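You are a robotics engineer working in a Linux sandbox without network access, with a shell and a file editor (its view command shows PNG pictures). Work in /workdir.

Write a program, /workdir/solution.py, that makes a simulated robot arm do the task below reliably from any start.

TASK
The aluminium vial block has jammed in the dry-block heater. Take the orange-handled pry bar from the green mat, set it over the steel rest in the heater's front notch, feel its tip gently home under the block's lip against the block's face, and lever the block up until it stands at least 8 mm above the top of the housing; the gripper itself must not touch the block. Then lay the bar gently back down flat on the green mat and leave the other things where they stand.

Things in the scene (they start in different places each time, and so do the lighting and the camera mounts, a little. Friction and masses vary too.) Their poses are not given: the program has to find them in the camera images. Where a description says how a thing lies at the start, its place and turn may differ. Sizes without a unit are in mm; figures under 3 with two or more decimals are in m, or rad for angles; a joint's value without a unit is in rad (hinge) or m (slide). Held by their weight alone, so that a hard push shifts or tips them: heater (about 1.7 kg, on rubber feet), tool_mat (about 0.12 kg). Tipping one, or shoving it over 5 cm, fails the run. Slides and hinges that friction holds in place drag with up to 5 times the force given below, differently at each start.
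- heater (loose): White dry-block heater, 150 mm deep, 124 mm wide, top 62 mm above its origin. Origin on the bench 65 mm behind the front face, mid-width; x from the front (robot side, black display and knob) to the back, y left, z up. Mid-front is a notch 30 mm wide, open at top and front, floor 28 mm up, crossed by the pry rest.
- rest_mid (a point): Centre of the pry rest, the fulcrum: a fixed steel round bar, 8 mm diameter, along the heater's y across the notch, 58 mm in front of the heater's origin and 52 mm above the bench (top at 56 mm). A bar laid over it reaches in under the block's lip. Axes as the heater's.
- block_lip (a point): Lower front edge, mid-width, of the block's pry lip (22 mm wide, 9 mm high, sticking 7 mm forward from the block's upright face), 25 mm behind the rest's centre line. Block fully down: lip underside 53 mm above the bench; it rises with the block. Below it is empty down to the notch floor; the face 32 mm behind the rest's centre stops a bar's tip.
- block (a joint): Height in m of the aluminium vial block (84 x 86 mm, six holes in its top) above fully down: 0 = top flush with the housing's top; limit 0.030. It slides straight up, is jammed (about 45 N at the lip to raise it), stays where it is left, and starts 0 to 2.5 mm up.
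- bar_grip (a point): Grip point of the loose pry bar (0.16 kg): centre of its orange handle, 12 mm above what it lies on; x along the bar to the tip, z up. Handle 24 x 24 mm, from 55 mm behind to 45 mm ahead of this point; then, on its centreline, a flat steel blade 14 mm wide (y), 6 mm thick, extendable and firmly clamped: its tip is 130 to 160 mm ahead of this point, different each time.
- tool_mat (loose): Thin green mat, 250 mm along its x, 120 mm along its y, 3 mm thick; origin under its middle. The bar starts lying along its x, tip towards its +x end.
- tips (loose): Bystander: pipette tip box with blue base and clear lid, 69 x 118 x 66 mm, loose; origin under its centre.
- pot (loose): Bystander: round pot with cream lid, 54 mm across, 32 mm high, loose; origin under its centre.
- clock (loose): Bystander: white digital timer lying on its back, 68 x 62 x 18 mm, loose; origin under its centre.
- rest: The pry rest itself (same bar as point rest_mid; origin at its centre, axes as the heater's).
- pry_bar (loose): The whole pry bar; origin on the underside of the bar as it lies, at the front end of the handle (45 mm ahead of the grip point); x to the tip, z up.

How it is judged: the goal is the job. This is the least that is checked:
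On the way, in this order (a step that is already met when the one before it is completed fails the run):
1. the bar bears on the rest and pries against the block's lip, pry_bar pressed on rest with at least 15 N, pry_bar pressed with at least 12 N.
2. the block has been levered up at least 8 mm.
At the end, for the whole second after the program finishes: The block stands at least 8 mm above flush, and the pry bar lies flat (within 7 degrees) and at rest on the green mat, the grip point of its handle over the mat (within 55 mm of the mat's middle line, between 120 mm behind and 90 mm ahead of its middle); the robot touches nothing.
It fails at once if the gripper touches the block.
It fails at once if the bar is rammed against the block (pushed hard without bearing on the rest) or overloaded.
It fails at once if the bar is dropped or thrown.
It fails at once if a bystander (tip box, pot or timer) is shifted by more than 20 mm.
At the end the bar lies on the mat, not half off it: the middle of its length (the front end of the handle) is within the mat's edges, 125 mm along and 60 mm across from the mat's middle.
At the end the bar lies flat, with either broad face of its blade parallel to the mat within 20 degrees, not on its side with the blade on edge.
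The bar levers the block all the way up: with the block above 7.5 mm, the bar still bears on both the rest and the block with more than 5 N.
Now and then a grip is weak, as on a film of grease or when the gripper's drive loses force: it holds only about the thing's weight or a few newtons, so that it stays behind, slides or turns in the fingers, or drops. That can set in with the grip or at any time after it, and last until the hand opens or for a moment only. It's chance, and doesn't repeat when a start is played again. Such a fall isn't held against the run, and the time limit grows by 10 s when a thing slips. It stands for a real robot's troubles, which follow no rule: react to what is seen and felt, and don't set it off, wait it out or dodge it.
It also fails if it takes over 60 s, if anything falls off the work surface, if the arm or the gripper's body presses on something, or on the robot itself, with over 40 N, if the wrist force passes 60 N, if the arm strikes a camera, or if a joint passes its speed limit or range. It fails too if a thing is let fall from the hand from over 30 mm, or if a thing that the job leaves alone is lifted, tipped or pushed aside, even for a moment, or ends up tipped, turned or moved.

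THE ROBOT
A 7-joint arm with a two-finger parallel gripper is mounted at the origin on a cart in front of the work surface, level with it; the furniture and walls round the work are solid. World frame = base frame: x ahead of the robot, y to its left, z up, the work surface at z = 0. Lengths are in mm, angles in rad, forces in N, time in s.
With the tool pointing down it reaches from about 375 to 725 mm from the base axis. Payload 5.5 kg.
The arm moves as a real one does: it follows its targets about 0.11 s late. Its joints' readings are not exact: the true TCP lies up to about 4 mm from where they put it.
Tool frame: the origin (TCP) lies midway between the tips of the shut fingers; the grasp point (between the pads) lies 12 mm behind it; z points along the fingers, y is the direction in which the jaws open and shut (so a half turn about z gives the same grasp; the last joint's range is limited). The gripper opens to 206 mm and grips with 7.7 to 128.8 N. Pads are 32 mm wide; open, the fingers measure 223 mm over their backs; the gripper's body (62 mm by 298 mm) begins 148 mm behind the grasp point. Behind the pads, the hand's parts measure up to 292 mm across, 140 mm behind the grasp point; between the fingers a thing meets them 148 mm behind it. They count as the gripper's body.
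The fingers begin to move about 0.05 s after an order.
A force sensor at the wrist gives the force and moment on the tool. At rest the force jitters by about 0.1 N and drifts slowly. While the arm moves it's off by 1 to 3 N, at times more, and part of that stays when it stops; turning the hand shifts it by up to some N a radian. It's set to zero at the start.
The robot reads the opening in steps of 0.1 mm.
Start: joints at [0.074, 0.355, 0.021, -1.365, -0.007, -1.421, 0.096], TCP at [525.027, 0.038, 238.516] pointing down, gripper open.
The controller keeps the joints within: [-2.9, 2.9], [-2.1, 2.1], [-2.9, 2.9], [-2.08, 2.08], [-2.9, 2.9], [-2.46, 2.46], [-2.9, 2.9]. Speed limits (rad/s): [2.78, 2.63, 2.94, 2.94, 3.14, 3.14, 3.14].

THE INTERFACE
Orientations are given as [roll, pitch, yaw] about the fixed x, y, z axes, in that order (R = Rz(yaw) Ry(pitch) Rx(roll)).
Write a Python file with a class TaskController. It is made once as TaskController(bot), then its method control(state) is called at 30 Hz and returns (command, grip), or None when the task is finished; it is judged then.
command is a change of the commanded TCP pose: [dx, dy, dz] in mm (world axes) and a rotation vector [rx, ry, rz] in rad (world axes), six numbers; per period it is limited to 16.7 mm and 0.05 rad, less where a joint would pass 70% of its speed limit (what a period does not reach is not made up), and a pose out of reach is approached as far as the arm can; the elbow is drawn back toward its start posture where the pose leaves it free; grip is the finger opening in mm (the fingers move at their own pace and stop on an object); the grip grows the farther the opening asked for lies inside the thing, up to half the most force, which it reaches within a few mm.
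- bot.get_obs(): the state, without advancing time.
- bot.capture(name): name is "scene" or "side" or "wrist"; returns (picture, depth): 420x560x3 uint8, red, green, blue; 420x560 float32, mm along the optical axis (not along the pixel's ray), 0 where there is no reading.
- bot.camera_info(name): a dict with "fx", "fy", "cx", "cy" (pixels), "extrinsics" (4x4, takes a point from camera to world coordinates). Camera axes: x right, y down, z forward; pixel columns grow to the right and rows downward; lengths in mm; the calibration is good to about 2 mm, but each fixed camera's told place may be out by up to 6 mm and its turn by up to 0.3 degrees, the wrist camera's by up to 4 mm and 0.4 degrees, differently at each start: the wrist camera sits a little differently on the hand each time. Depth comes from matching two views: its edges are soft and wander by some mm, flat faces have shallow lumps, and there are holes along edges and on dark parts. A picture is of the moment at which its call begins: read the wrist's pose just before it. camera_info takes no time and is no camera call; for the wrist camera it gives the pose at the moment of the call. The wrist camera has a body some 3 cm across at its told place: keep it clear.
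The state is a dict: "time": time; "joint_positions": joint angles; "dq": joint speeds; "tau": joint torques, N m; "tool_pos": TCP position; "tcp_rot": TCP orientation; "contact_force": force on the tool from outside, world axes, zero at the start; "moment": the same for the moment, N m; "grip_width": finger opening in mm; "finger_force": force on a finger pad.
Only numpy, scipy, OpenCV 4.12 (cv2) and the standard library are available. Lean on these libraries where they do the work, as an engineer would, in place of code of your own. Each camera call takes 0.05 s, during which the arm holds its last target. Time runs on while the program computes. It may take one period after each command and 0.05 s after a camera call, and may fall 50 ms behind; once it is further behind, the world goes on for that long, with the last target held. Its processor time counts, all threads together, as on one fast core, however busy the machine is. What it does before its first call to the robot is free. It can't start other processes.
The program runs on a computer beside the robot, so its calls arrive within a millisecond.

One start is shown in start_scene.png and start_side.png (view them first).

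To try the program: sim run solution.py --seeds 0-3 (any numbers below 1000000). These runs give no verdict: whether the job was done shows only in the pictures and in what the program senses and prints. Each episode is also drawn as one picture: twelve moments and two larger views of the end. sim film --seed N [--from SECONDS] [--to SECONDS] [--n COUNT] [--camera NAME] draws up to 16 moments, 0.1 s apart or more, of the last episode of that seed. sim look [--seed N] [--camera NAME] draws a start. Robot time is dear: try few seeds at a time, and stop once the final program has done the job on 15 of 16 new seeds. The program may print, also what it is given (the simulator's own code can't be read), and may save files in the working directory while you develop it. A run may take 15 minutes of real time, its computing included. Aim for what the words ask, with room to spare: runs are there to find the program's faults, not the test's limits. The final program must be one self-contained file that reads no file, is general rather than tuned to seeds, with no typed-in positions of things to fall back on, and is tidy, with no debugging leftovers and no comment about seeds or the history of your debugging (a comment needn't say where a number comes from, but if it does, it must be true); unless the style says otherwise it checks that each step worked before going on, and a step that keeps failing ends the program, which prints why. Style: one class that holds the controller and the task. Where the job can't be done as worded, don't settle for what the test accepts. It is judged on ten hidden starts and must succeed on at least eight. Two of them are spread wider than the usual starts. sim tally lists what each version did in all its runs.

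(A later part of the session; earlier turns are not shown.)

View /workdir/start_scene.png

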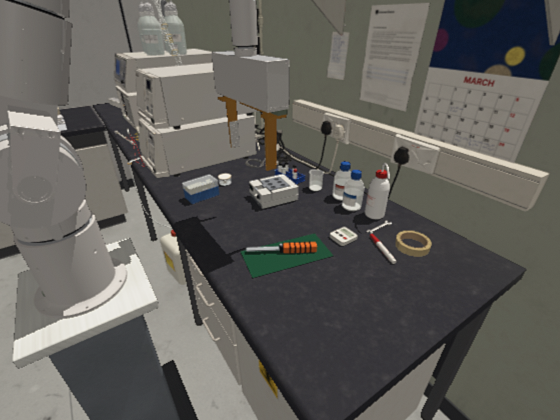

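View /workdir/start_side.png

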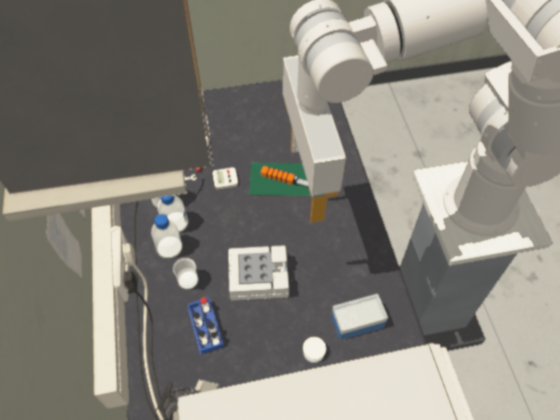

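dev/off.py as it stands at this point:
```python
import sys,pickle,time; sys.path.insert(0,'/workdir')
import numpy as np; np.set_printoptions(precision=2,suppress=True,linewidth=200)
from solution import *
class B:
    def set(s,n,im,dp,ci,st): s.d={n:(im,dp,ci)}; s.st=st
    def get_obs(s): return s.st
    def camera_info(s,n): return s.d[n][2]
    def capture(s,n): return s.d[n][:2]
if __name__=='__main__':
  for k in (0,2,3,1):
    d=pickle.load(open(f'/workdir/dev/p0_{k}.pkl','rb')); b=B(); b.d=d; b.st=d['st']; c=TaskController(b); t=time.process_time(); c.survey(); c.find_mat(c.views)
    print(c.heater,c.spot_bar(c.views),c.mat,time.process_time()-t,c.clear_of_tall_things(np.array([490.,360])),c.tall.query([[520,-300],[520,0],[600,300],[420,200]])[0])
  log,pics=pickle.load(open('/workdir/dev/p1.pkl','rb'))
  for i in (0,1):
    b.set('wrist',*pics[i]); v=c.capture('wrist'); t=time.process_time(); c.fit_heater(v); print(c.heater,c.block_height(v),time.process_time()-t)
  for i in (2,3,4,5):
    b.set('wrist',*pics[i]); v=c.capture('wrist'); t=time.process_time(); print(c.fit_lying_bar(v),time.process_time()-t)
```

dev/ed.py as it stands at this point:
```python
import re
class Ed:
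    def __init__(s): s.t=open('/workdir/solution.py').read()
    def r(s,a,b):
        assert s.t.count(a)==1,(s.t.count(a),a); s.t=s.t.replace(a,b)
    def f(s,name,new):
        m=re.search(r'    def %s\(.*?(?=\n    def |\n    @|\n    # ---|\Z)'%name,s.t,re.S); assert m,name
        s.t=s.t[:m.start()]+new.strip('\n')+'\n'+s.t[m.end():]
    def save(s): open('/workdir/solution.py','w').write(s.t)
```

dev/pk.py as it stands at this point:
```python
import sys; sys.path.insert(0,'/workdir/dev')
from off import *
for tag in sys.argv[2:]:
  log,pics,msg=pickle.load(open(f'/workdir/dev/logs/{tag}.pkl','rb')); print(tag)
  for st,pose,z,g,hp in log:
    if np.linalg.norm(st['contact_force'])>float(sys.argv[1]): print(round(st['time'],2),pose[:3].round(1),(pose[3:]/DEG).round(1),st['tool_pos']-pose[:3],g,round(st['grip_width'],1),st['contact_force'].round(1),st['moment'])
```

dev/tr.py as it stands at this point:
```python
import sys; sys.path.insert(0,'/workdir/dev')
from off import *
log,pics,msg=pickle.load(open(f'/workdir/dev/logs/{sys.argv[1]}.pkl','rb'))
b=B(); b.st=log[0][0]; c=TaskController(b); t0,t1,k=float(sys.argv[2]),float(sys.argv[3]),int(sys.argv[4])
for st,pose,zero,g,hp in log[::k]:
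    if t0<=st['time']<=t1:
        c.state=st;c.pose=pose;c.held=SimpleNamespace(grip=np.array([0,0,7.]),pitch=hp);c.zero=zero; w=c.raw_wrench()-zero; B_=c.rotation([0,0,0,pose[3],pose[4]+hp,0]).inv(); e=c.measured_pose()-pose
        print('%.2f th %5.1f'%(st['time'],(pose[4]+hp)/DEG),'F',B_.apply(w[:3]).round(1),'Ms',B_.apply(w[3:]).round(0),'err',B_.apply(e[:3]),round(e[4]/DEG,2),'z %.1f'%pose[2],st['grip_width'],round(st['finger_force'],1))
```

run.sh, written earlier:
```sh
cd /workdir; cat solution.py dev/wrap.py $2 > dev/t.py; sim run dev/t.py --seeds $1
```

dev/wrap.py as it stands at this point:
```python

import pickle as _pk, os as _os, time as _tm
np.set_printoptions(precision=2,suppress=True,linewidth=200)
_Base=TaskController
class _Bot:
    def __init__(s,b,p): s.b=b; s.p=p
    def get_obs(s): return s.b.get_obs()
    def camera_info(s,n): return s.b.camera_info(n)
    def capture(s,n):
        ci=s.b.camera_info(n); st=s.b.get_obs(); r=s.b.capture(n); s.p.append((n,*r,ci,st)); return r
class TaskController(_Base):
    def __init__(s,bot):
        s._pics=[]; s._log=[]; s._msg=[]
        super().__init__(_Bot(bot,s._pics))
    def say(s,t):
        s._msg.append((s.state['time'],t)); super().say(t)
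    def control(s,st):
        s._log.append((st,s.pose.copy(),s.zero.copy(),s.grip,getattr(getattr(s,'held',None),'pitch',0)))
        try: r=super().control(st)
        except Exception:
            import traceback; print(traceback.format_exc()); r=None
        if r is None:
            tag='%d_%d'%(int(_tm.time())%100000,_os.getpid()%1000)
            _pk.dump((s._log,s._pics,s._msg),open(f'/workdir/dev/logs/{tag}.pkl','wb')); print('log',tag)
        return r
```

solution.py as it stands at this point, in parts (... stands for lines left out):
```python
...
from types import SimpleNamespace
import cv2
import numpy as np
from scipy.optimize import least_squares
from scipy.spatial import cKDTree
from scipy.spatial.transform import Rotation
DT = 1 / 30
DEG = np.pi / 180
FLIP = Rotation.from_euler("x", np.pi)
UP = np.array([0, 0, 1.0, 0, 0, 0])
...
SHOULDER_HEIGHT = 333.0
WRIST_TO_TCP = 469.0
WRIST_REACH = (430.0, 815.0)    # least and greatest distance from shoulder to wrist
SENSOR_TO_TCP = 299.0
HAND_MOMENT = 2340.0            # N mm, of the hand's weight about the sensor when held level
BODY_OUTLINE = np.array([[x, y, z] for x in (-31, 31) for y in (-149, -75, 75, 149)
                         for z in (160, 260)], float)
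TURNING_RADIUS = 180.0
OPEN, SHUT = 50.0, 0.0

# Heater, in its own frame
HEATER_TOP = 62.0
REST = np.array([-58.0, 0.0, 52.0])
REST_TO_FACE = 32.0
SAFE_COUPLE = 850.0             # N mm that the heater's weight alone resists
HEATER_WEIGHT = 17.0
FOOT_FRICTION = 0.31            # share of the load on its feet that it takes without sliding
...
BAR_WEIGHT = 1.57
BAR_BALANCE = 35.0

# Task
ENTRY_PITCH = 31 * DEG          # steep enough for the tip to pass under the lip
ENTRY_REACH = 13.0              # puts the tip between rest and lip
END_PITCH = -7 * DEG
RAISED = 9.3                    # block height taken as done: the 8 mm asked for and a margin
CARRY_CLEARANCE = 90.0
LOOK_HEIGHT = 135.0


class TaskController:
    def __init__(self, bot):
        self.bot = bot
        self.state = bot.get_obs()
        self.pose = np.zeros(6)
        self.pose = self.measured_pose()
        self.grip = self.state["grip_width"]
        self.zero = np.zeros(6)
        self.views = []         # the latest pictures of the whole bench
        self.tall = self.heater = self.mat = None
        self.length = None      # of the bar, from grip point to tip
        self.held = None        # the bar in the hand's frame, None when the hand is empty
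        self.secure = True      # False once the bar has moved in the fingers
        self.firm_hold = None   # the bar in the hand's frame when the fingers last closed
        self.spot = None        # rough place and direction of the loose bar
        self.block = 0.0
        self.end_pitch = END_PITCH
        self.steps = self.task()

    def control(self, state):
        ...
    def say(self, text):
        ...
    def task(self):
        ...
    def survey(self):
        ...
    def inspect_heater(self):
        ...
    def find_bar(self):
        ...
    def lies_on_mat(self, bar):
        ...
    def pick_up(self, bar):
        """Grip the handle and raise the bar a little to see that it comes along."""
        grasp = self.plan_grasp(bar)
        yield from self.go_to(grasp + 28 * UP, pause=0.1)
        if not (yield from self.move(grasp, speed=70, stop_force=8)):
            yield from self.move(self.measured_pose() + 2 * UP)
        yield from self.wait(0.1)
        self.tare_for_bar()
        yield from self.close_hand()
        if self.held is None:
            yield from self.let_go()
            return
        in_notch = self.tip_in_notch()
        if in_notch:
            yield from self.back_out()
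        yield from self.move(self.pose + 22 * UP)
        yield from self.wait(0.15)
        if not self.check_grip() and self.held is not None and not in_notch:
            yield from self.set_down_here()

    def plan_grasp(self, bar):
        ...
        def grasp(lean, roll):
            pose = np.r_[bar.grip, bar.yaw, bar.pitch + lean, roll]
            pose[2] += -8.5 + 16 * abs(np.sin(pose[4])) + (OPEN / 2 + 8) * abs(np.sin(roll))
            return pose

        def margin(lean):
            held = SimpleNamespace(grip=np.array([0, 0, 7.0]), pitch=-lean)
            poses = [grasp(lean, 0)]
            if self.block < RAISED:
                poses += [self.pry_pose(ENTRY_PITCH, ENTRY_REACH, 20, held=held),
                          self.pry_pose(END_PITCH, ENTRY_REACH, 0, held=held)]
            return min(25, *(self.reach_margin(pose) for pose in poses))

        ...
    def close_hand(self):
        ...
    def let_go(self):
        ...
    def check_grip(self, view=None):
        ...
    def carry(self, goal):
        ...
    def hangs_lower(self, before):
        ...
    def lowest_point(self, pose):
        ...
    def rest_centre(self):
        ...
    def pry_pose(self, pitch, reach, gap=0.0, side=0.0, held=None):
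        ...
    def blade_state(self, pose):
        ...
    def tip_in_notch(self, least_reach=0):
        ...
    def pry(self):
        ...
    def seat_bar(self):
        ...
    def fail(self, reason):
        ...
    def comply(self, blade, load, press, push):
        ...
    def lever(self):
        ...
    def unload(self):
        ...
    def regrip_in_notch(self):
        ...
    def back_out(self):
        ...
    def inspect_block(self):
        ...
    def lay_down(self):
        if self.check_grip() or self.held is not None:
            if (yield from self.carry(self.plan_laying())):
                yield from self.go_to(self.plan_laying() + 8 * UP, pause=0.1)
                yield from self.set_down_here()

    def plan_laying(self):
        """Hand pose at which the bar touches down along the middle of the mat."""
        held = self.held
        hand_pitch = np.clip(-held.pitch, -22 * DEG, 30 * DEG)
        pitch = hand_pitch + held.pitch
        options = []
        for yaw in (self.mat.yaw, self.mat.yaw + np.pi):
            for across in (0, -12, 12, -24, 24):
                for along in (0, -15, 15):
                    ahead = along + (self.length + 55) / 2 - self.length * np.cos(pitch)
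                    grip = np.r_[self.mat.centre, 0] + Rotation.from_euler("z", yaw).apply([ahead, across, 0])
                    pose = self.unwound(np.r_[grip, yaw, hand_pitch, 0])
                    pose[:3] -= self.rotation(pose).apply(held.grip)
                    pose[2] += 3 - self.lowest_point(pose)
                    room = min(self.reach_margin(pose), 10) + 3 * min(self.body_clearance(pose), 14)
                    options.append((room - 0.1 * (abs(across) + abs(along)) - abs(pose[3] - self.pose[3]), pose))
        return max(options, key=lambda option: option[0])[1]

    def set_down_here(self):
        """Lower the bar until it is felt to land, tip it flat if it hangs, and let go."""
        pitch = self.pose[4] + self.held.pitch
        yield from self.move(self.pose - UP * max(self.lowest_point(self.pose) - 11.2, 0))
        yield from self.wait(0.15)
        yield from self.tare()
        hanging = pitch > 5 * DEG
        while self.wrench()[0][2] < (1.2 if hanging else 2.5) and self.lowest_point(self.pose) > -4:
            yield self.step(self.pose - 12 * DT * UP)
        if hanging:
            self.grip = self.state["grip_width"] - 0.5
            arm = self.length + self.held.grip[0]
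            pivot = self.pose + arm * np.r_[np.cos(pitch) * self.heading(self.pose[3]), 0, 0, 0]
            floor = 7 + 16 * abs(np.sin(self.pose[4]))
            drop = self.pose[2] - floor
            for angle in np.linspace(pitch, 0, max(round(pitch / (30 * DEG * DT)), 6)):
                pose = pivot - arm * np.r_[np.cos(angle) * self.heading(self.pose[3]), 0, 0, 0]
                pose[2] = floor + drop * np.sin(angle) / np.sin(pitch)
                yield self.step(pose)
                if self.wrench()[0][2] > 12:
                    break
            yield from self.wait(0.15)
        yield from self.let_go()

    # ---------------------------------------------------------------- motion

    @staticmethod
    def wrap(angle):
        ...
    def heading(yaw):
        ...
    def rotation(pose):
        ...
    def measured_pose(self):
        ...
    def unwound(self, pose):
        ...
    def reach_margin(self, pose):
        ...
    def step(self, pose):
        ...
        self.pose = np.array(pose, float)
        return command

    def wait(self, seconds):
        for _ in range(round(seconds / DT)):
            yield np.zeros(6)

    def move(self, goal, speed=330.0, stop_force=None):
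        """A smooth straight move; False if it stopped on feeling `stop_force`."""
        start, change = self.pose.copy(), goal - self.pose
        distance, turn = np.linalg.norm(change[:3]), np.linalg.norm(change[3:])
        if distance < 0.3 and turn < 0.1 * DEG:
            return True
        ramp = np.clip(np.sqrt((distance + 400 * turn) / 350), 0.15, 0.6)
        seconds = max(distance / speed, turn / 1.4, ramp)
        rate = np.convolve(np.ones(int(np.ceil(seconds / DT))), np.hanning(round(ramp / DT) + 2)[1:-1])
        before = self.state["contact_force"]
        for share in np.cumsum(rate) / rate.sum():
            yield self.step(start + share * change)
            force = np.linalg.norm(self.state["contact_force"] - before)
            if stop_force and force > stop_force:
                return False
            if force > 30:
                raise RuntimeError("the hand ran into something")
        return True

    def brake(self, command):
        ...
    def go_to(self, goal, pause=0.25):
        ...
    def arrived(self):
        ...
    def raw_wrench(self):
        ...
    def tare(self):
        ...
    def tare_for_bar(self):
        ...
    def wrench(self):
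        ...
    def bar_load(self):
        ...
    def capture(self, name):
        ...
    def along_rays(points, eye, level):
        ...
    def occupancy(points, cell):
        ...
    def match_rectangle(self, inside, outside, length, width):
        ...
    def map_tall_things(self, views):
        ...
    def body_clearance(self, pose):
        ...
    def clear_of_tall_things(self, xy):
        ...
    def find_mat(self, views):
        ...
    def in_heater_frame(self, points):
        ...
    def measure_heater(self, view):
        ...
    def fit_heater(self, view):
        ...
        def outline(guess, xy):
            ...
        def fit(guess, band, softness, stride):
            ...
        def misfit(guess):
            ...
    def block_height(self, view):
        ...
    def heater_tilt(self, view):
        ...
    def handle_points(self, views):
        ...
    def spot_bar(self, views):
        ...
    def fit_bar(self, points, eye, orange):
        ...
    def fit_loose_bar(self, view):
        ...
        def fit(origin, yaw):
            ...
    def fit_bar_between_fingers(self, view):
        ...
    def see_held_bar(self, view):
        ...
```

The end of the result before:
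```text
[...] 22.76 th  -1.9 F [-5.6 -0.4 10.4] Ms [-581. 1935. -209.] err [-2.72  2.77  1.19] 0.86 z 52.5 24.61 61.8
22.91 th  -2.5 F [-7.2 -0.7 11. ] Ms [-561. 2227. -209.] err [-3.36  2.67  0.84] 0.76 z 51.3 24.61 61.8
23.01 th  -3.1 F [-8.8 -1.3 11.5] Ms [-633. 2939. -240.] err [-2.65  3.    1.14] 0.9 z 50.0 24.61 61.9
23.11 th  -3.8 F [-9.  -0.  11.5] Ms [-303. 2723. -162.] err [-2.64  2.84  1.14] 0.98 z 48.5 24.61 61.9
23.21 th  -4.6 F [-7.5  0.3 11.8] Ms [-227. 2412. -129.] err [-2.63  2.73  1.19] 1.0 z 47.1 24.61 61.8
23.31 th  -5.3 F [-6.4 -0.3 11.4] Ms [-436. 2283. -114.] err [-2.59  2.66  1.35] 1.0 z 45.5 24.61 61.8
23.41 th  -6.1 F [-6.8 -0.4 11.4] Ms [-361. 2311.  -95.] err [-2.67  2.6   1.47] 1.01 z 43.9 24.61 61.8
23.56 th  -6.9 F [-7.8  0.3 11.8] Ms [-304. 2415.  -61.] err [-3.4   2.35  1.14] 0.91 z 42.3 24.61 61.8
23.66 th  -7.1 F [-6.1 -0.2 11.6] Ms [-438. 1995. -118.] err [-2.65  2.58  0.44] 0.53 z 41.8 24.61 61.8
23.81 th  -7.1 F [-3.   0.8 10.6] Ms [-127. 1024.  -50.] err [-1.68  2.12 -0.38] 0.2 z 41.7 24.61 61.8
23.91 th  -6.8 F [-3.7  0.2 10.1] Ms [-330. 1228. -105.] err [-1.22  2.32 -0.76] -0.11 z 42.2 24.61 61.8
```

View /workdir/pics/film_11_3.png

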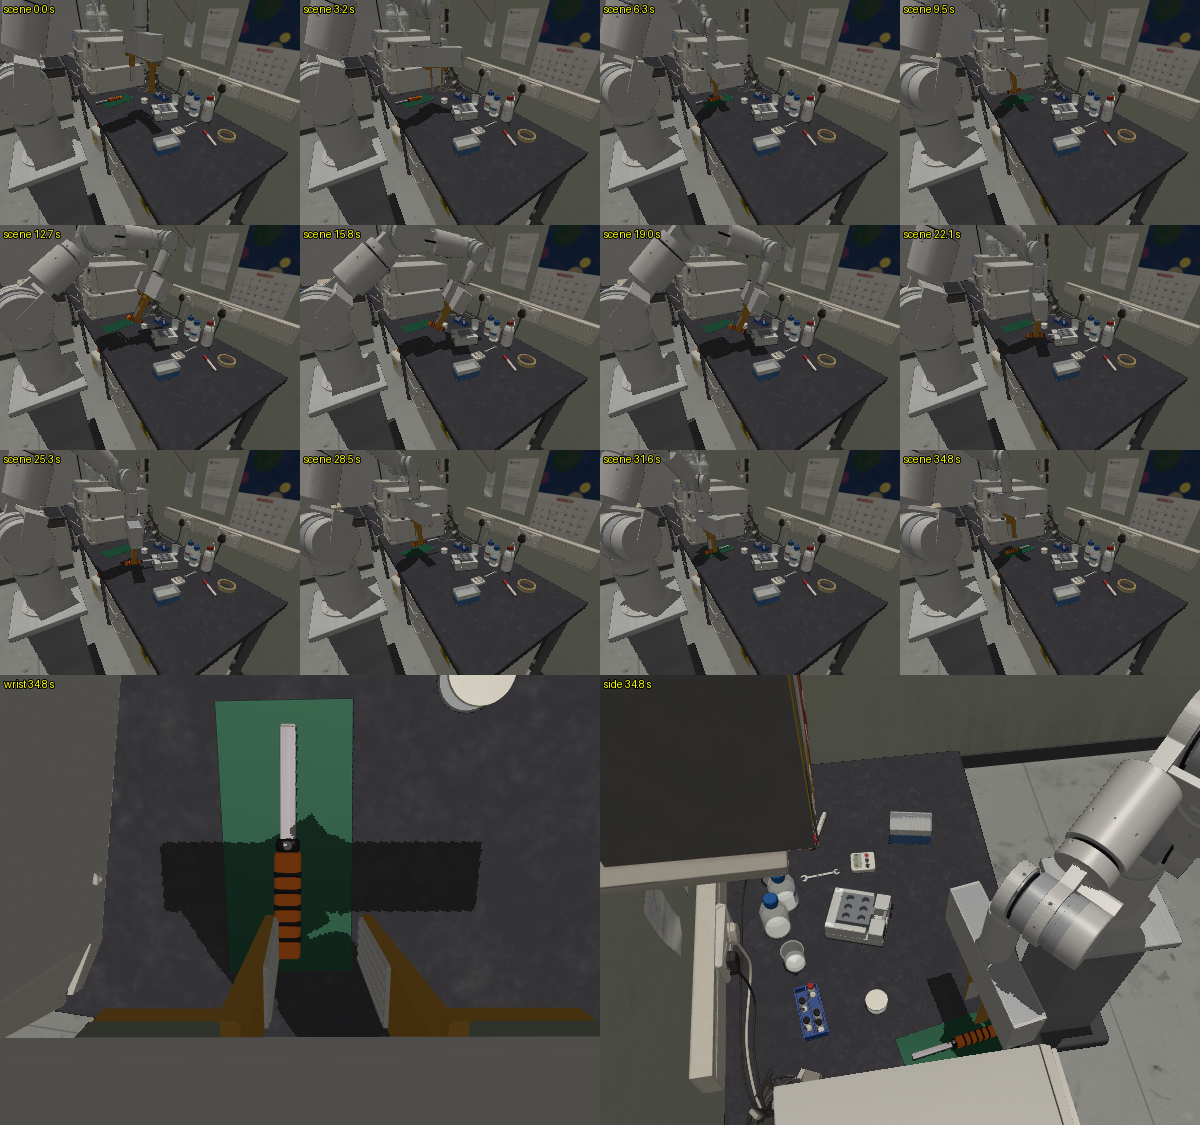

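```bash
cd /workdir; python3 - <<'E'
import sys; sys.path.insert(0,'/workdir/dev')
from off import *
for tag in ('21893_430','21902_432','21899_431'):
  log,pics,msg=pickle.load(open(f'/workdir/dev/logs/{tag}.pkl','rb'))
  i=[k for k in range(1,len(log)) if log[k][3]>0 and log[k-1][3]==0][-1]
  j=[k for k in range(1,len(log)) if log[k][3]==0 and log[k-1][3]>0][-1]
  print(tag,'grasp',log[j][1][2],log[j][1][4:]/DEG,[round(l[0]['tool_pos'][2],1) for l in log[j-10:j+12:2]],log[j+8][0]['contact_force'])
  for st,pose,z,g,hp in log[i-5:i+5]: print(round(st['time'],2),pose[2].round(1),st['tool_pos'][2].round(2),g,round(st['grip_width'],1),st['contact_force'].round(1),st['moment'])
  b=B(); b.st=log[0][0]; c=TaskController(b)
  for k in (4,5,6):
    b.set(*pics[k]); v=c.capture('wrist'); print(c.fit_loose_bar(v) if k==4 else c.fit_bar_between_fingers(v))
E
```

```text
21893_430 grasp 5.555187910174244 [ 0.01 -0.  ] [np.float64(19.9), np.float64(14.2), np.float64(9.2), np.float64(6.0), np.float64(4.8), np.float64(4.8), np.float64(4.8), np.float64(4.8), np.float64(4.8), np.float64(4.8), np.float64(4.8)] [0.1  0.07 0.84]
27.84 4.4 7.49 0.0 23.8 [ 0.2  0.3 -1. ] [-0.01  0.05  0.01]
27.88 4.0 6.76 0.0 23.8 [ 0.   0.1 -1.6] [-0.    0.04  0.01]
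27.91 3.6 6.04 0.0 23.8 [ 0.1  0.1 -1.5] [-0.    0.04  0.01]
27.94 3.2 5.38 0.0 23.8 [ 0.3  0.1 -1.2] [-0.01  0.04  0.  ]
27.98 2.8 4.83 0.0 23.8 [ 2.   2.  13.6] [ 0.53  0.19 -0.05]
28.01 2.8 4.64 50.0 23.8 [-2.8 10.2 55.4] [3.07 1.84 0.02]
28.04 2.8 4.45 50.0 24.7 [ 1.2  0.7 -0.1] [ 0.06 -0.1   0.01]
28.07 2.8 4.27 50.0 29.3 [ 3.3 -0.8  2.4] [-0.12 -0.31  0.  ]
28.11 2.8 3.95 50.0 35.8 [ 1.  -0.3  1.1] [-0.07 -0.07  0.  ]
28.14 2.8 3.66 50.0 42.7 [ 0.3  0.4 -0.1] [0.01 0.04 0.01]
namespace(grip=array([ 489.  , -314.73,   14.05]), pitch=np.float64(0.00014264134173180842), blade_points=np.int64(639), blade_y=np.float64(-0.05992195666293343), on_edge=np.False_, length=np.float64(140.36102610218848), yaw=np.float64(0.15831568092432224))
namespace(grip=array([1.01, 2.56, 9.79]), pitch=np.float64(0.00479162032932634), blade_points=np.int64(1590), blade_y=np.float64(2.560522955629398), on_edge=np.False_, length=np.float64(141.04669493932465))
namespace(grip=array([1.06, 2.4 , 9.78]), pitch=np.float64(0.0024969032559913895), blade_points=np.int64(1473), blade_y=np.float64(2.399351759140946), on_edge=np.False_, length=np.float64(139.95878988095996))
Traceback (most recent call last):
  File "<stdin>", line 4, in <module>
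FileNotFoundError: [Errno 2] No such file or directory: '/workdir/dev/logs/21902_432.pkl'
```

```bash
cd /workdir; python3 - <<'E'
import sys; sys.path.insert(0,'/workdir/dev')
from ed import Ed
e=Ed()
e.r("        self.block = 0.0\n","        self.mat_level = None   # height at which the held bar touches the mat\n        self.block = 0.0\n")
e.r("""            yield from self.let_go()
            return
        in_notch""","""            yield from self.let_go()
            return
        level = self.lowest_point(self.measured_pose())
        if self.mat_level is None:
            self.mat_level = level
        in_notch""")
e.r("""            yield from self.set_down_here()

    def plan_grasp""","""            yield from self.set_down(level)

    def plan_grasp""")
e.r("""            pose[2] += -8.5 + 16 * abs(np.sin(pose[4])) + (OPEN / 2 + 8) * abs(np.sin(roll))
""","""            pose[2] = max(pose[2] - 12, MAT_TOP) + FINGER_CLEARANCE
            pose[2] += 16 * abs(np.sin(pose[4])) + (OPEN / 2 + 8) * abs(np.sin(roll))
""")
e.r("LOOK_HEIGHT = 135.0\n","LOOK_HEIGHT = 135.0\nMAT_TOP = 3.0\nFINGER_CLEARANCE = 5.0\n")
e.r("np.array([0, 0, 7.0]), pitch=-lean","np.array([0, 0, 5.0]), pitch=-lean")
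e.r("""        if not (yield from self.move(grasp, speed=70, stop_force=8)):
            yield from self.move(self.measured_pose() + 2 * UP)
""","""        if (yield from self.descend(grasp[2], stop_force=8, least_speed=10)):
            yield from self.move(self.measured_pose() + 2 * UP)
""")
e.r("""                yield from self.go_to(self.plan_laying() + 8 * UP, pause=0.1)
                yield from self.set_down_here()""","""                yield from self.go_to(self.plan_laying() + 16 * UP, pause=0.1)
                yield from self.set_down(self.mat_level)""")
e.r("pose[2] += 3 - self.lowest_point(pose)","pose[2] += self.mat_level - self.lowest_point(pose)")
e.f('set_down_here','''
    def set_down(self, level):
        """Lower the bar onto a surface at height `level`, tip it flat if it hangs, and let go."""
        pitch = self.pose[4] + self.held.pitch
        landing = self.pose[2] - (self.lowest_point(self.pose) - level)
        if not (yield from self.descend(landing + 4, stop_force=8, least_speed=14, aim=landing)):
            # An eased grip lets the bar give way in the fingers as it lands.
            self.grip = self.state["grip_width"] - EASED
            yield from self.descend(landing - 2, stop_force=3, least_speed=5, aim=landing)
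        if pitch > 5 * DEG:
            self.grip = min(self.grip + SHUT, self.state["grip_width"] - EASED) if self.grip > SHUT else self.state["grip_width"] - EASED
            back = -np.r_[self.heading(self.pose[3]), 0, 0, 0] * (self.length + self.held.grip[0])
            start, floor = self.pose.copy(), level + FINGER_CLEARANCE + 16 * abs(np.sin(self.pose[4]))
            before = self.state["contact_force"][2]
            count = max(round(pitch / (22 * DEG * DT)), 15)
            for angle in pitch * (0.5 + 0.5 * np.cos(np.linspace(0, np.pi, count))):
                pose = start + back * (np.cos(angle) - np.cos(pitch))
                pose[2] = floor + (start[2] - floor) * np.sin(angle) / np.sin(pitch)
                yield self.step(pose)
                if self.state["contact_force"][2] - before > 12:
                    break
            yield from self.wait(0.15)
        yield from self.let_go()
'''.replace('self.grip = min(self.grip + SHUT, self.state["grip_width"] - EASED) if self.grip > SHUT else self.state["grip_width"] - EASED','self.grip = eased').replace('self.grip = self.state["grip_width"] - EASED','self.grip = eased').replace("        landing = ","        eased = self.state[\"grip_width\"] - EASED\n        landing = "))
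e.r("OPEN, SHUT = 50.0, 0.0\n","OPEN, SHUT = 50.0, 0.0\nEASED = 0.6                     # opening asked for inside the handle, for a light grip\n")
e.r("speed=330.0, stop_force=None):\n        \"\"\"A smooth straight move; False if it stopped on feeling `stop_force`.\"\"\"","speed=330.0):\n        \"\"\"A smooth straight move.\"\"\"")
e.r("turn < 0.1 * DEG:\n            return True","turn < 0.1 * DEG:\n            return")
e.r("""            force = np.linalg.norm(self.state["contact_force"] - before)
            if stop_force and force > stop_force:
                return False
            if force > 30:
                raise RuntimeError("the hand ran into something")
        return True
""","""            if np.linalg.norm(self.state["contact_force"] - before) > 30:
                raise RuntimeError("the hand ran into something")

    def descend(self, height, stop_force, least_speed, aim=None):
        \"\"\"Go straight down to `height`, slowing on nearing `aim`; True if something is felt first.\"\"\"
        aim = height if aim is None else aim
        before = self.state["contact_force"][2]
        speed = 0.0
        while self.pose[2] > height:
            speed = max(min(speed + 400 * DT, 4.5 * (self.pose[2] - aim)), least_speed)
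            yield self.step(self.pose - speed * DT * UP)
            if self.state["contact_force"][2] - before > stop_force:
                return True
        return False
""")
e.save()
w=open('dev/wrap.py').read()
w=w.replace("_pk.dump((s._log,s._pics,s._msg)","keep=[p for i,p in enumerate(s._pics) if i<7 or i>len(s._pics)-3 or any(abs(p[4]['time']-t)<0.12 for t,_ in s._msg)][:34]\n            _pk.dump((s._log,keep,s._msg)")
w=w.replace("    def control(s,st):","""    def let_go(s):
        L=s._log[-12:]; print('      release ff %.1f fz'%s.state['finger_force'],np.array([l[0]['contact_force'][2] for l in L[-5:]]),'v %.1f'%((L[-6][0]['tool_pos'][2]-L[-1][0]['tool_pos'][2])*6),'h %.1f'%(s.lowest_point(s.measured_pose())-s.mat_level) if s.held else '')
        return super().let_go()
    def control(s,st):""")
open('dev/wrap.py','w').write(w)
E
bash dev/run.sh 5-8 dev/tilt.py
```

```text
seed 5: ran (49.81 s, 0.36 s of it while the program computed)
  peaks (forces smoothed over 0.04 s; joint_speed as a share of its limit): {'wrist_N': 14.06, 'joint_speed': 0.48}
  printed:
      1.8 s  heater at (676.0, 72.4), turned 39.6 degrees; block 1.3 mm up
      4.6 s  gripping the bar; reach to spare 25 mm
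     16.7 s  tip home, -1.2 mm from where it was expected
          17.6 th 25.5 r 29.3 g 1.2 s -0.4 | M -101 n 1.7 push -0.7 side 0.0 tilt -0.5
          18.3 th 18.6 r 29.2 g 0.7 s -0.3 | M -115 n 0.8 push 0.3 side 0.1 tilt -0.5
          18.9 th 14.1 r 30.3 g -0.5 s -0.4 | M 813 n 1.3 push -3.8 side 0.5 tilt -0.5
          19.6 th 10.8 r 31.5 g -0.6 s 0.3 | M 1209 n 11.0 push 4.4 side 1.5 tilt -1.0
          20.2 th 6.3 r 31.9 g -0.3 s 0.6 | M 1148 n 11.3 push 5.4 side 0.5 tilt -0.3
          20.9 th 1.6 r 32.2 g -0.1 s 0.7 | M 1235 n 12.0 push 6.3 side 0.1 tilt -0.4
          21.5 th -2.9 r 32.9 g -0.2 s 0.7 | M 1150 n 12.7 push 6.6 side 1.0 tilt -0.5
          22.2 th -7.2 r 33.5 g 0.0 s 1.5 | M 1279 n 11.8 push 5.5 side 6.0 tilt 0.5
     22.4 s  levered with up to 1.52 N m
     26.0 s  heater at (675.8, 71.7), turned 39.6 degrees; block 9.2 mm up
     32.5 s  tip home, -1.0 mm from where it was expected
          33.4 th 25.5 r 29.3 g 0.9 s -0.9 | M -158 n 2.4 push 2.0 side -1.2 tilt 0.1
          34.1 th 18.6 r 28.8 g 0.8 s -0.6 | M 31 n 1.9 push 1.2 side 0.4 tilt -0.3
          34.7 th 13.6 r 28.7 g 0.1 s -0.5 | M 6 n 0.4 push -0.0 side -0.0 tilt -0.4
          35.4 th 8.7 r 28.7 g -0.0 s -0.5 | M -0 n 3.1 push -0.7 side 0.3 tilt -0.4
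          36.0 th 3.9 r 28.7 g 0.4 s -0.5 | M -6 n 2.9 push -0.5 side 0.3 tilt -0.5
          36.7 th -0.9 r 28.7 g 0.7 s -0.5 | M -158 n 2.7 push 0.3 side 0.3 tilt -0.4
          37.3 th -5.0 r 29.8 g 0.8 s -0.2 | M 674 n 4.5 push -2.9 side 2.7 tilt 0.1
          38.0 th -8.4 r 30.7 g 0.7 s 0.7 | M 1247 n 10.2 push 3.5 side 4.8 tilt 1.0
     38.5 s  levered with up to 1.20 N m
     42.3 s  heater at (675.8, 71.7), turned 39.8 degrees; block 10.4 mm up
          release ff 31.1 fz [-1.48 -1.52 -1.56 -1.37  2.42] v 5.9 h -0.0
     48.5 s  done: block 10.4 mm up, bar flat on the mat
    log 22039_583
seed 6: stopped at 14.47 s: the force at the wrist passed 60 N (14.47 s, 0.34 s of it while the program computed)
  peaks (forces smoothed over 0.04 s; joint_speed as a share of its limit): {'wrist_N': 60.88, 'joint_speed': 0.35}
  printed:
      1.8 s  heater at (544.4, 67.7), turned 19.8 degrees; block 1.2 mm up
      5.5 s  gripping the bar; reach to spare 25 mm
      8.9 s  the bar is out of the hand
     11.8 s  gripping the bar; reach to spare 24 mm
seed 7: ran (48.79 s, 0.39 s of it while the program computed)
  peaks (forces smoothed over 0.04 s; joint_speed as a share of its limit): {'wrist_N': 13.27, 'joint_speed': 0.55}
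  printed:
      1.8 s  heater at (686.2, 85.2), turned -21.0 degrees; block 1.2 mm up
      4.3 s  gripping the bar; reach to spare 25 mm
     14.5 s  the blade did not meet the rest
     14.5 s  weak grip (52 N): the bar turned 4 degrees and slid 2 mm
     16.8 s  heater at (685.7, 85.0), turned -20.8 degrees; block 1.2 mm up
          release ff 30.7 fz [-2.08 -2.03 -1.49 -1.38  1.75] v 16.6 h 2.1
     22.4 s  gripping the bar; reach to spare 25 mm
     32.8 s  tip home, +1.2 mm from where it was expected
          33.7 th 25.5 r 29.3 g 0.5 s 0.2 | M -45 n 0.5 push 0.1 side -0.2 tilt -1.0
          34.4 th 18.6 r 29.1 g -0.2 s 0.1 | M 15 n 0.3 push -0.0 side -0.1 tilt -0.8
          35.0 th 13.9 r 29.8 g -1.5 s -0.3 | M 625 n 0.6 push -4.2 side -2.4 tilt -1.8
          35.7 th 10.4 r 30.7 g -1.7 s -1.4 | M 1031 n 9.9 push 5.3 side -3.0 tilt -1.8
          36.3 th 5.7 r 30.8 g -1.7 s -2.1 | M 1119 n 9.6 push 5.8 side -1.8 tilt -1.3
          37.0 th 0.9 r 30.9 g -1.8 s -2.5 | M 1252 n 9.7 push 5.4 side -1.4 tilt -1.7
          37.6 th -3.6 r 31.4 g -2.0 s -2.9 | M 1190 n 10.7 push 6.7 side -1.0 tilt -1.5
     38.2 s  levered with up to 1.36 N m
     41.5 s  heater at (685.4, 85.5), turned -21.0 degrees; block 10.5 mm up
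          release ff 30.8 fz [-1.52 -1.39 -1.55 -0.01  4.25] v 4.6 h 1.0
     47.4 s  done: block 10.5 mm up, bar flat on the mat
    log 22041_586
seed 8: ran (9.32 s, 0.33 s of it while the program computed)
  peaks (forces smoothed over 0.04 s; joint_speed as a share of its limit): {'wrist_N': 44.26, 'joint_speed': 0.35}
  printed:
      1.8 s  heater at (530.3, 154.0), turned 29.8 degrees; block 1.1 mm up
      5.1 s  gripping the bar; reach to spare 25 mm
      8.0 s  giving up: the hand ran into something
    log 22009_584
seed 5 drawn, picture: /workdir/pics/film_15_5.png
seed 6 drawn, picture: /workdir/pics/film_15_6.png
seed 7 drawn, picture: /workdir/pics/film_15_7.png
seed 8 drawn, picture: /workdir/pics/film_15_8.png
4 run
```

```bash
cd /workdir; python3 dev/pk.py 6 22009_584; python3 dev/tr.py 22009_584 6.8 8.1 1; python3 dev/tr.py 22039_583 21 23.5 3; sim film --seed 6 --from 7 --to 14.5 --n 16 --camera wrist
```

View /workdir/pics/film_15_6.png

View /workdir/pics/film_15_8.png

View /workdir/pics/film_15_5.png

```text
22009_584
7.71 [ 530.5 -251.2   11.8] [-163.9   14.     0. ] [-0.1   0.21 -0.69] 0.0 23.8 [-1.2  2.5 13.8] [ 0.41  0.04 -0.18]
7.74 [ 530.5 -251.2   11.8] [-163.9   14.     0. ] [-0.05  0.17 -0.75] 0.0 23.8 [-5.9  5.7 35.7] [ 1.56 -0.    0.38]
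7.78 [ 530.5 -251.2   11.8] [-163.9   14.     0. ] [ 0.02  0.1  -0.78] 0.0 23.8 [-7.3  7.5 48. ] [ 2.26 -0.39  0.5 ]
7.81 [ 530.5 -251.2   11.8] [-163.9   14.     0. ] [ 0.09  0.04 -0.79] 0.0 23.8 [-7.1  7.5 49.2] [ 2.33 -0.47  0.51]
7.89 [ 530.5 -251.2   11.9] [-163.9   14.     0. ] [ 0.31 -0.11 -0.81] 0.0 23.8 [-4.6  5.1 32.6] [ 1.39 -0.1   0.25]
7.92 [ 530.5 -251.2   12.2] [-163.9   14.     0. ] [ 0.52 -0.24 -1.15] 0.0 23.8 [-4.4  4.7 33.2] [ 1.42 -0.14  0.24]
7.96 [ 530.5 -251.2   13. ] [-163.9   14.     0. ] [ 0.63 -0.31 -1.92] 0.0 23.8 [-4.2  5.3 32.3] [ 1.45 -0.18  0.25]
7.99 [ 530.5 -251.2   14.3] [-163.9   14.     0. ] [ 0.64 -0.31 -3.27] 0.0 23.8 [-0.2  4.2 21.2] [ 0.9  -0.54  0.13]
6.81 th  14.0 F [-1.1 -1.4  1.1] Ms [ 22. 146.  37.] err [-6.93  1.35 10.73] 0.36 z 25.4 49.969 0.0
6.84 th  14.0 F [-1.1 -1.1  0.7] Ms [ 28. 166.  38.] err [-6.78  1.46 10.76] 0.38 z 23.3 49.969 0.0
6.88 th  14.0 F [-0.8 -0.6  1.1] Ms [ 38. 134.  46.] err [-6.12  1.35 10.02] 0.35 z 21.6 49.969 0.0
6.91 th  14.0 F [-1.2 -1.6  0.5] Ms [ 19. 108.  36.] err [-5.12  0.96  8.76] 0.29 z 20.2 49.969 0.0
6.94 th  14.0 F [-1.  -2.   0.8] Ms [ 2. 69. 36.] err [-3.97  0.42  7.24] 0.21 z 18.9 49.969 0.0
6.97 th  14.0 F [-1.2 -1.5 -0.6] Ms [-27.  72.  39.] err [-2.86 -0.14  5.71] 0.12 z 17.9 49.969 0.0
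7.01 th  14.0 F [-1.6 -2.1 -0.7] Ms [-26.  48.  38.] err [-1.85 -0.5   4.36] 0.04 z 17.0 49.969 0.0
7.04 th  14.0 F [-1.3 -2.3 -0.8] Ms [-20.  46.  46.] err [-1.1  -0.65  3.28] -0.03 z 16.2 49.969 0.0
7.08 th  14.0 F [-1.4 -1.7 -1.3] Ms [-19.  51.  35.] err [-0.63 -0.62  2.48] -0.07 z 15.5 49.969 0.0
7.11 th  14.0 F [-1.3 -1.7 -0.7] Ms [-5. 52. 35.] err [-0.43 -0.45  1.95] -0.08 z 15.0 49.969 0.0
7.14 th  14.0 F [-1.4 -1.8 -0.2] Ms [ 5. 67. 32.] err [-0.43 -0.22  1.63] -0.08 z 14.5 49.969 0.0
7.17 th  14.0 F [-1.4 -1.5 -0.2] Ms [19. 79. 43.] err [-0.53  0.01  1.46] -0.07 z 14.1 49.969 0.0
7.21 th  14.0 F [-0.9 -1.6 -0.2] Ms [13. 88. 36.] err [-0.7   0.22  1.4 ] -0.05 z 13.8 49.969 0.0
7.24 th  14.0 F [-1.3 -1.2 -0.1] Ms [ 25. 112.  43.] err [-0.86  0.4   1.42] -0.04 z 13.5 49.969 0.0
7.28 th  14.0 F [-1.4 -1.3 -0.6] Ms [ 6. 95. 44.] err [-0.97  0.48  1.44] -0.03 z 13.1 49.969 0.0
7.31 th  14.0 F [-1.6 -1.6 -0.4] Ms [ 5. 94. 39.] err [-1.03  0.49  1.44] -0.03 z 12.8 49.969 0.0
7.34 th  14.0 F [-1.3 -1.5 -0.6] Ms [  7. 110.  34.] err [-1.05  0.46  1.45] -0.03 z 12.5 49.969 0.0
7.38 th  14.0 F [-1.1 -1.6 -0.4] Ms [ 6. 95. 31.] err [-1.05  0.4   1.44] -0.03 z 12.1 49.969 0.0
7.41 th  14.0 F [-0.7 -1.4 -0.2] Ms [-1. 92. 39.] err [-1.03  0.35  1.44] -0.03 z 11.8 49.969 0.0
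7.44 th  14.0 F [-0.9 -1.5 -0.1] Ms [ 2. 96. 34.] err [-0.92  0.3   1.12] -0.03 z 11.8 49.969 0.0
7.47 th  14.0 F [-1.4 -1.7  0.5] Ms [  3. 106.  31.] err [-0.82  0.23  0.81] -0.04 z 11.8 49.969 0.0
7.51 th  14.0 F [-1.6 -1.6  0.3] Ms [  7. 100.  33.] err [-0.65  0.14  0.53] -0.05 z 11.8 49.969 0.0
7.54 th  14.0 F [-0.5  0.1  1.5] Ms [-9. 56. -1.] err [-0.47  0.03  0.27] -0.06 z 11.8 49.969 0.0
7.58 th  14.0 F [-0.1 -0.3  1.1] Ms [-26.  52.   3.] err [-0.29 -0.09  0.05] -0.08 z 11.8 49.006 0.0
7.61 th  14.0 F [-0.1 -0.4  1.2] Ms [-29.  45.   3.] err [-0.13 -0.15 -0.15] -0.1 z 11.8 44.405 0.0
7.64 th  14.0 F [-0.  -0.3  1.1] Ms [-23.  47.  10.] err [ 0.01 -0.19 -0.34] -0.11 z 11.8 37.878 0.0
7.67 th  14.0 F [-0.1 -0.3  1.2] Ms [-18.  45.   0.] err [ 0.12 -0.21 -0.5 ] -0.13 z 11.8 30.281 0.0
7.71 th  14.0 F [-1.7 -1.2 14.6] Ms [-357.  646. -311.] err [ 0.21 -0.23 -0.66] -0.14 z 11.8 23.754 63.3
7.74 th  14.0 F [-3.4 -5.5 36.8] Ms [-1558.  1011.   -33.] err [ 0.18 -0.18 -0.73] -0.14 z 11.8 23.754 64.4
7.78 th  14.0 F [-5.6 -7.7 49. ] Ms [-2135.  1579.   -51.] err [ 0.14 -0.09 -0.77] -0.14 z 11.8 23.754 64.4
7.81 th  14.0 F [-6.  -7.6 50.1] Ms [-2182.  1671.   -52.] err [ 0.1  -0.02 -0.79] -0.14 z 11.8 23.754 64.4
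7.89 th   0.2 F [ 4.4 -4.7 33.4] Ms [-1327.  1057.   210.] err [-0.26  0.19 -0.81] -0.14 z 11.9 23.754 64.4
7.92 th   0.2 F [ 4.3 -4.2 34. ] Ms [-1341.  1098.   203.] err [-0.42  0.37 -1.15] -0.13 z 12.2 23.754 64.4
7.96 th   0.2 F [ 3.9 -4.7 33.2] Ms [-1367.  1148.   215.] err [-0.51  0.48 -1.92] -0.13 z 13.0 23.754 64.4
7.99 th   0.2 F [ 0.4 -2.6 22.1] Ms [-736. 1340.   98.] err [-0.51  0.47 -3.27] -0.13 z 14.3 23.754 64.3
8.03 th   0.2 F [-0.5 -0.2  1.4] Ms [  7. 234.   1.] err [-0.39  0.42 -5.19] -0.15 z 16.3 23.754 64.3
21.06 th   0.5 F [-7.3  0.5 11.7] Ms [  93. 2193.   71.] err [-1.76 -1.1   2.04] 0.86 z 50.1 23.754 64.4
21.16 th  -0.3 F [-5.9  0.2 12.4] Ms [ 115. 1867.   73.] err [-0.78 -1.25  2.14] 0.85 z 48.7 23.754 64.4
21.26 th  -1.0 F [-6.  -0.2 12.8] Ms [ -93. 1965.   18.] err [-1.28 -1.14  2.11] 0.87 z 47.4 23.754 64.4
21.36 th  -1.8 F [-5.7  0.  12.9] Ms [ -37. 2046.   30.] err [-1.85 -1.08  2.08] 0.85 z 46.0 23.754 64.4
21.46 th  -2.4 F [-6.9  0.3 12.8] Ms [ 104. 2032.   84.] err [-2.19 -1.11  1.98] 0.76 z 44.9 23.754 64.4
21.61 th  -3.1 F [-5.5  1.7 13.1] Ms [ 415. 1324.  187.] err [-1.98 -1.19  1.49] 0.5 z 43.7 23.754 64.4
21.71 th  -3.8 F [-6.8  2.3 13.4] Ms [ 606. 1885.  172.] err [-1.94 -1.37  1.94] 0.79 z 42.6 23.754 64.4
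21.81 th  -4.6 F [-4.4  2.4 12.7] Ms [ 679. 1566.  267.] err [-1.38 -1.66  2.08] 0.83 z 41.4 23.754 64.4
21.91 th  -5.3 F [-4.   2.9 11.5] Ms [ 789. 1238.  325.] err [-2.33 -1.71  2.12] 0.83 z 40.1 23.754 64.4
22.01 th  -6.0 F [-4.1  4.  11.4] Ms [1187. 1124.  460.] err [-3.11 -1.89  2.21] 0.85 z 38.9 23.754 64.4
22.11 th  -6.7 F [-3.2  5.9 11.4] Ms [1663. 1188.  605.] err [-3.65 -2.23  2.33] 0.92 z 37.7 23.754 64.4
22.26 th  -7.2 F [-2.5  5.4 12. ] Ms [1460.  694.  629.] err [-4.71 -2.25  1.43] 0.43 z 36.8 23.754 64.4
22.36 th  -7.2 F [-2.9  4.9 11.5] Ms [1325.  698.  587.] err [-5.15 -2.1   1.09] 0.24 z 36.8 23.754 64.4
22.51 th  -7.0 F [-3.5  2.9 12.1] Ms [818. 925. 412.] err [-3.02 -2.24  0.63] -0.01 z 37.0 23.754 64.4
22.61 th  -6.6 F [-4.2  2.7 12.1] Ms [ 777. 1105.  437.] err [-2.62 -2.36 -0.13] -0.4 z 37.7 23.754 64.4
22.71 th  -6.1 F [-1.9  1.4  7.1] Ms [196. 779. 355.] err [-1.89 -1.88 -0.48] -0.8 z 38.5 23.754 64.4
22.81 th  -5.6 F [ 1.9  2.3 -0.7] Ms [602. 282. 347.] err [-1.36 -2.03  1.09] -0.97 z 39.2 23.754 64.4
22.91 th  -5.0 F [-1.4  1.4  2.3] Ms [ 217. 1182.  160.] err [-0.34 -2.22  1.92] -0.94 z 39.7 23.754 64.4
23.01 th  -4.4 F [-4.7 -0.8 11. ] Ms [-270. 1403.  -53.] err [ 0.38 -2.31  1.32] -0.83 z 40.5 23.754 64.4
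23.11 th  -3.8 F [-4.5 -0.8 15.2] Ms [-238.  714.  -53.] err [ 1.04 -2.36  0.51] -0.81 z 41.6 23.754 64.4
23.21 th  -3.2 F [-1.7 -0.3 12.6] Ms [-319.  -33.  -73.] err [ 1.65 -2.31  0.27] -0.87 z 43.0 23.754 64.4
23.31 th  -2.6 F [ 0.7 -0.7  7.5] Ms [-478. -478. -142.] err [ 2.1  -2.2   0.41] -0.94 z 44.3 23.754 64.4
23.41 th  -2.0 F [ 2.8 -2.4  5.1] Ms [-654. -593. -193.] err [ 2.34 -2.09  0.61] -0.99 z 45.5 23.754 64.4
picture: /workdir/pics/part_2_6.png
```

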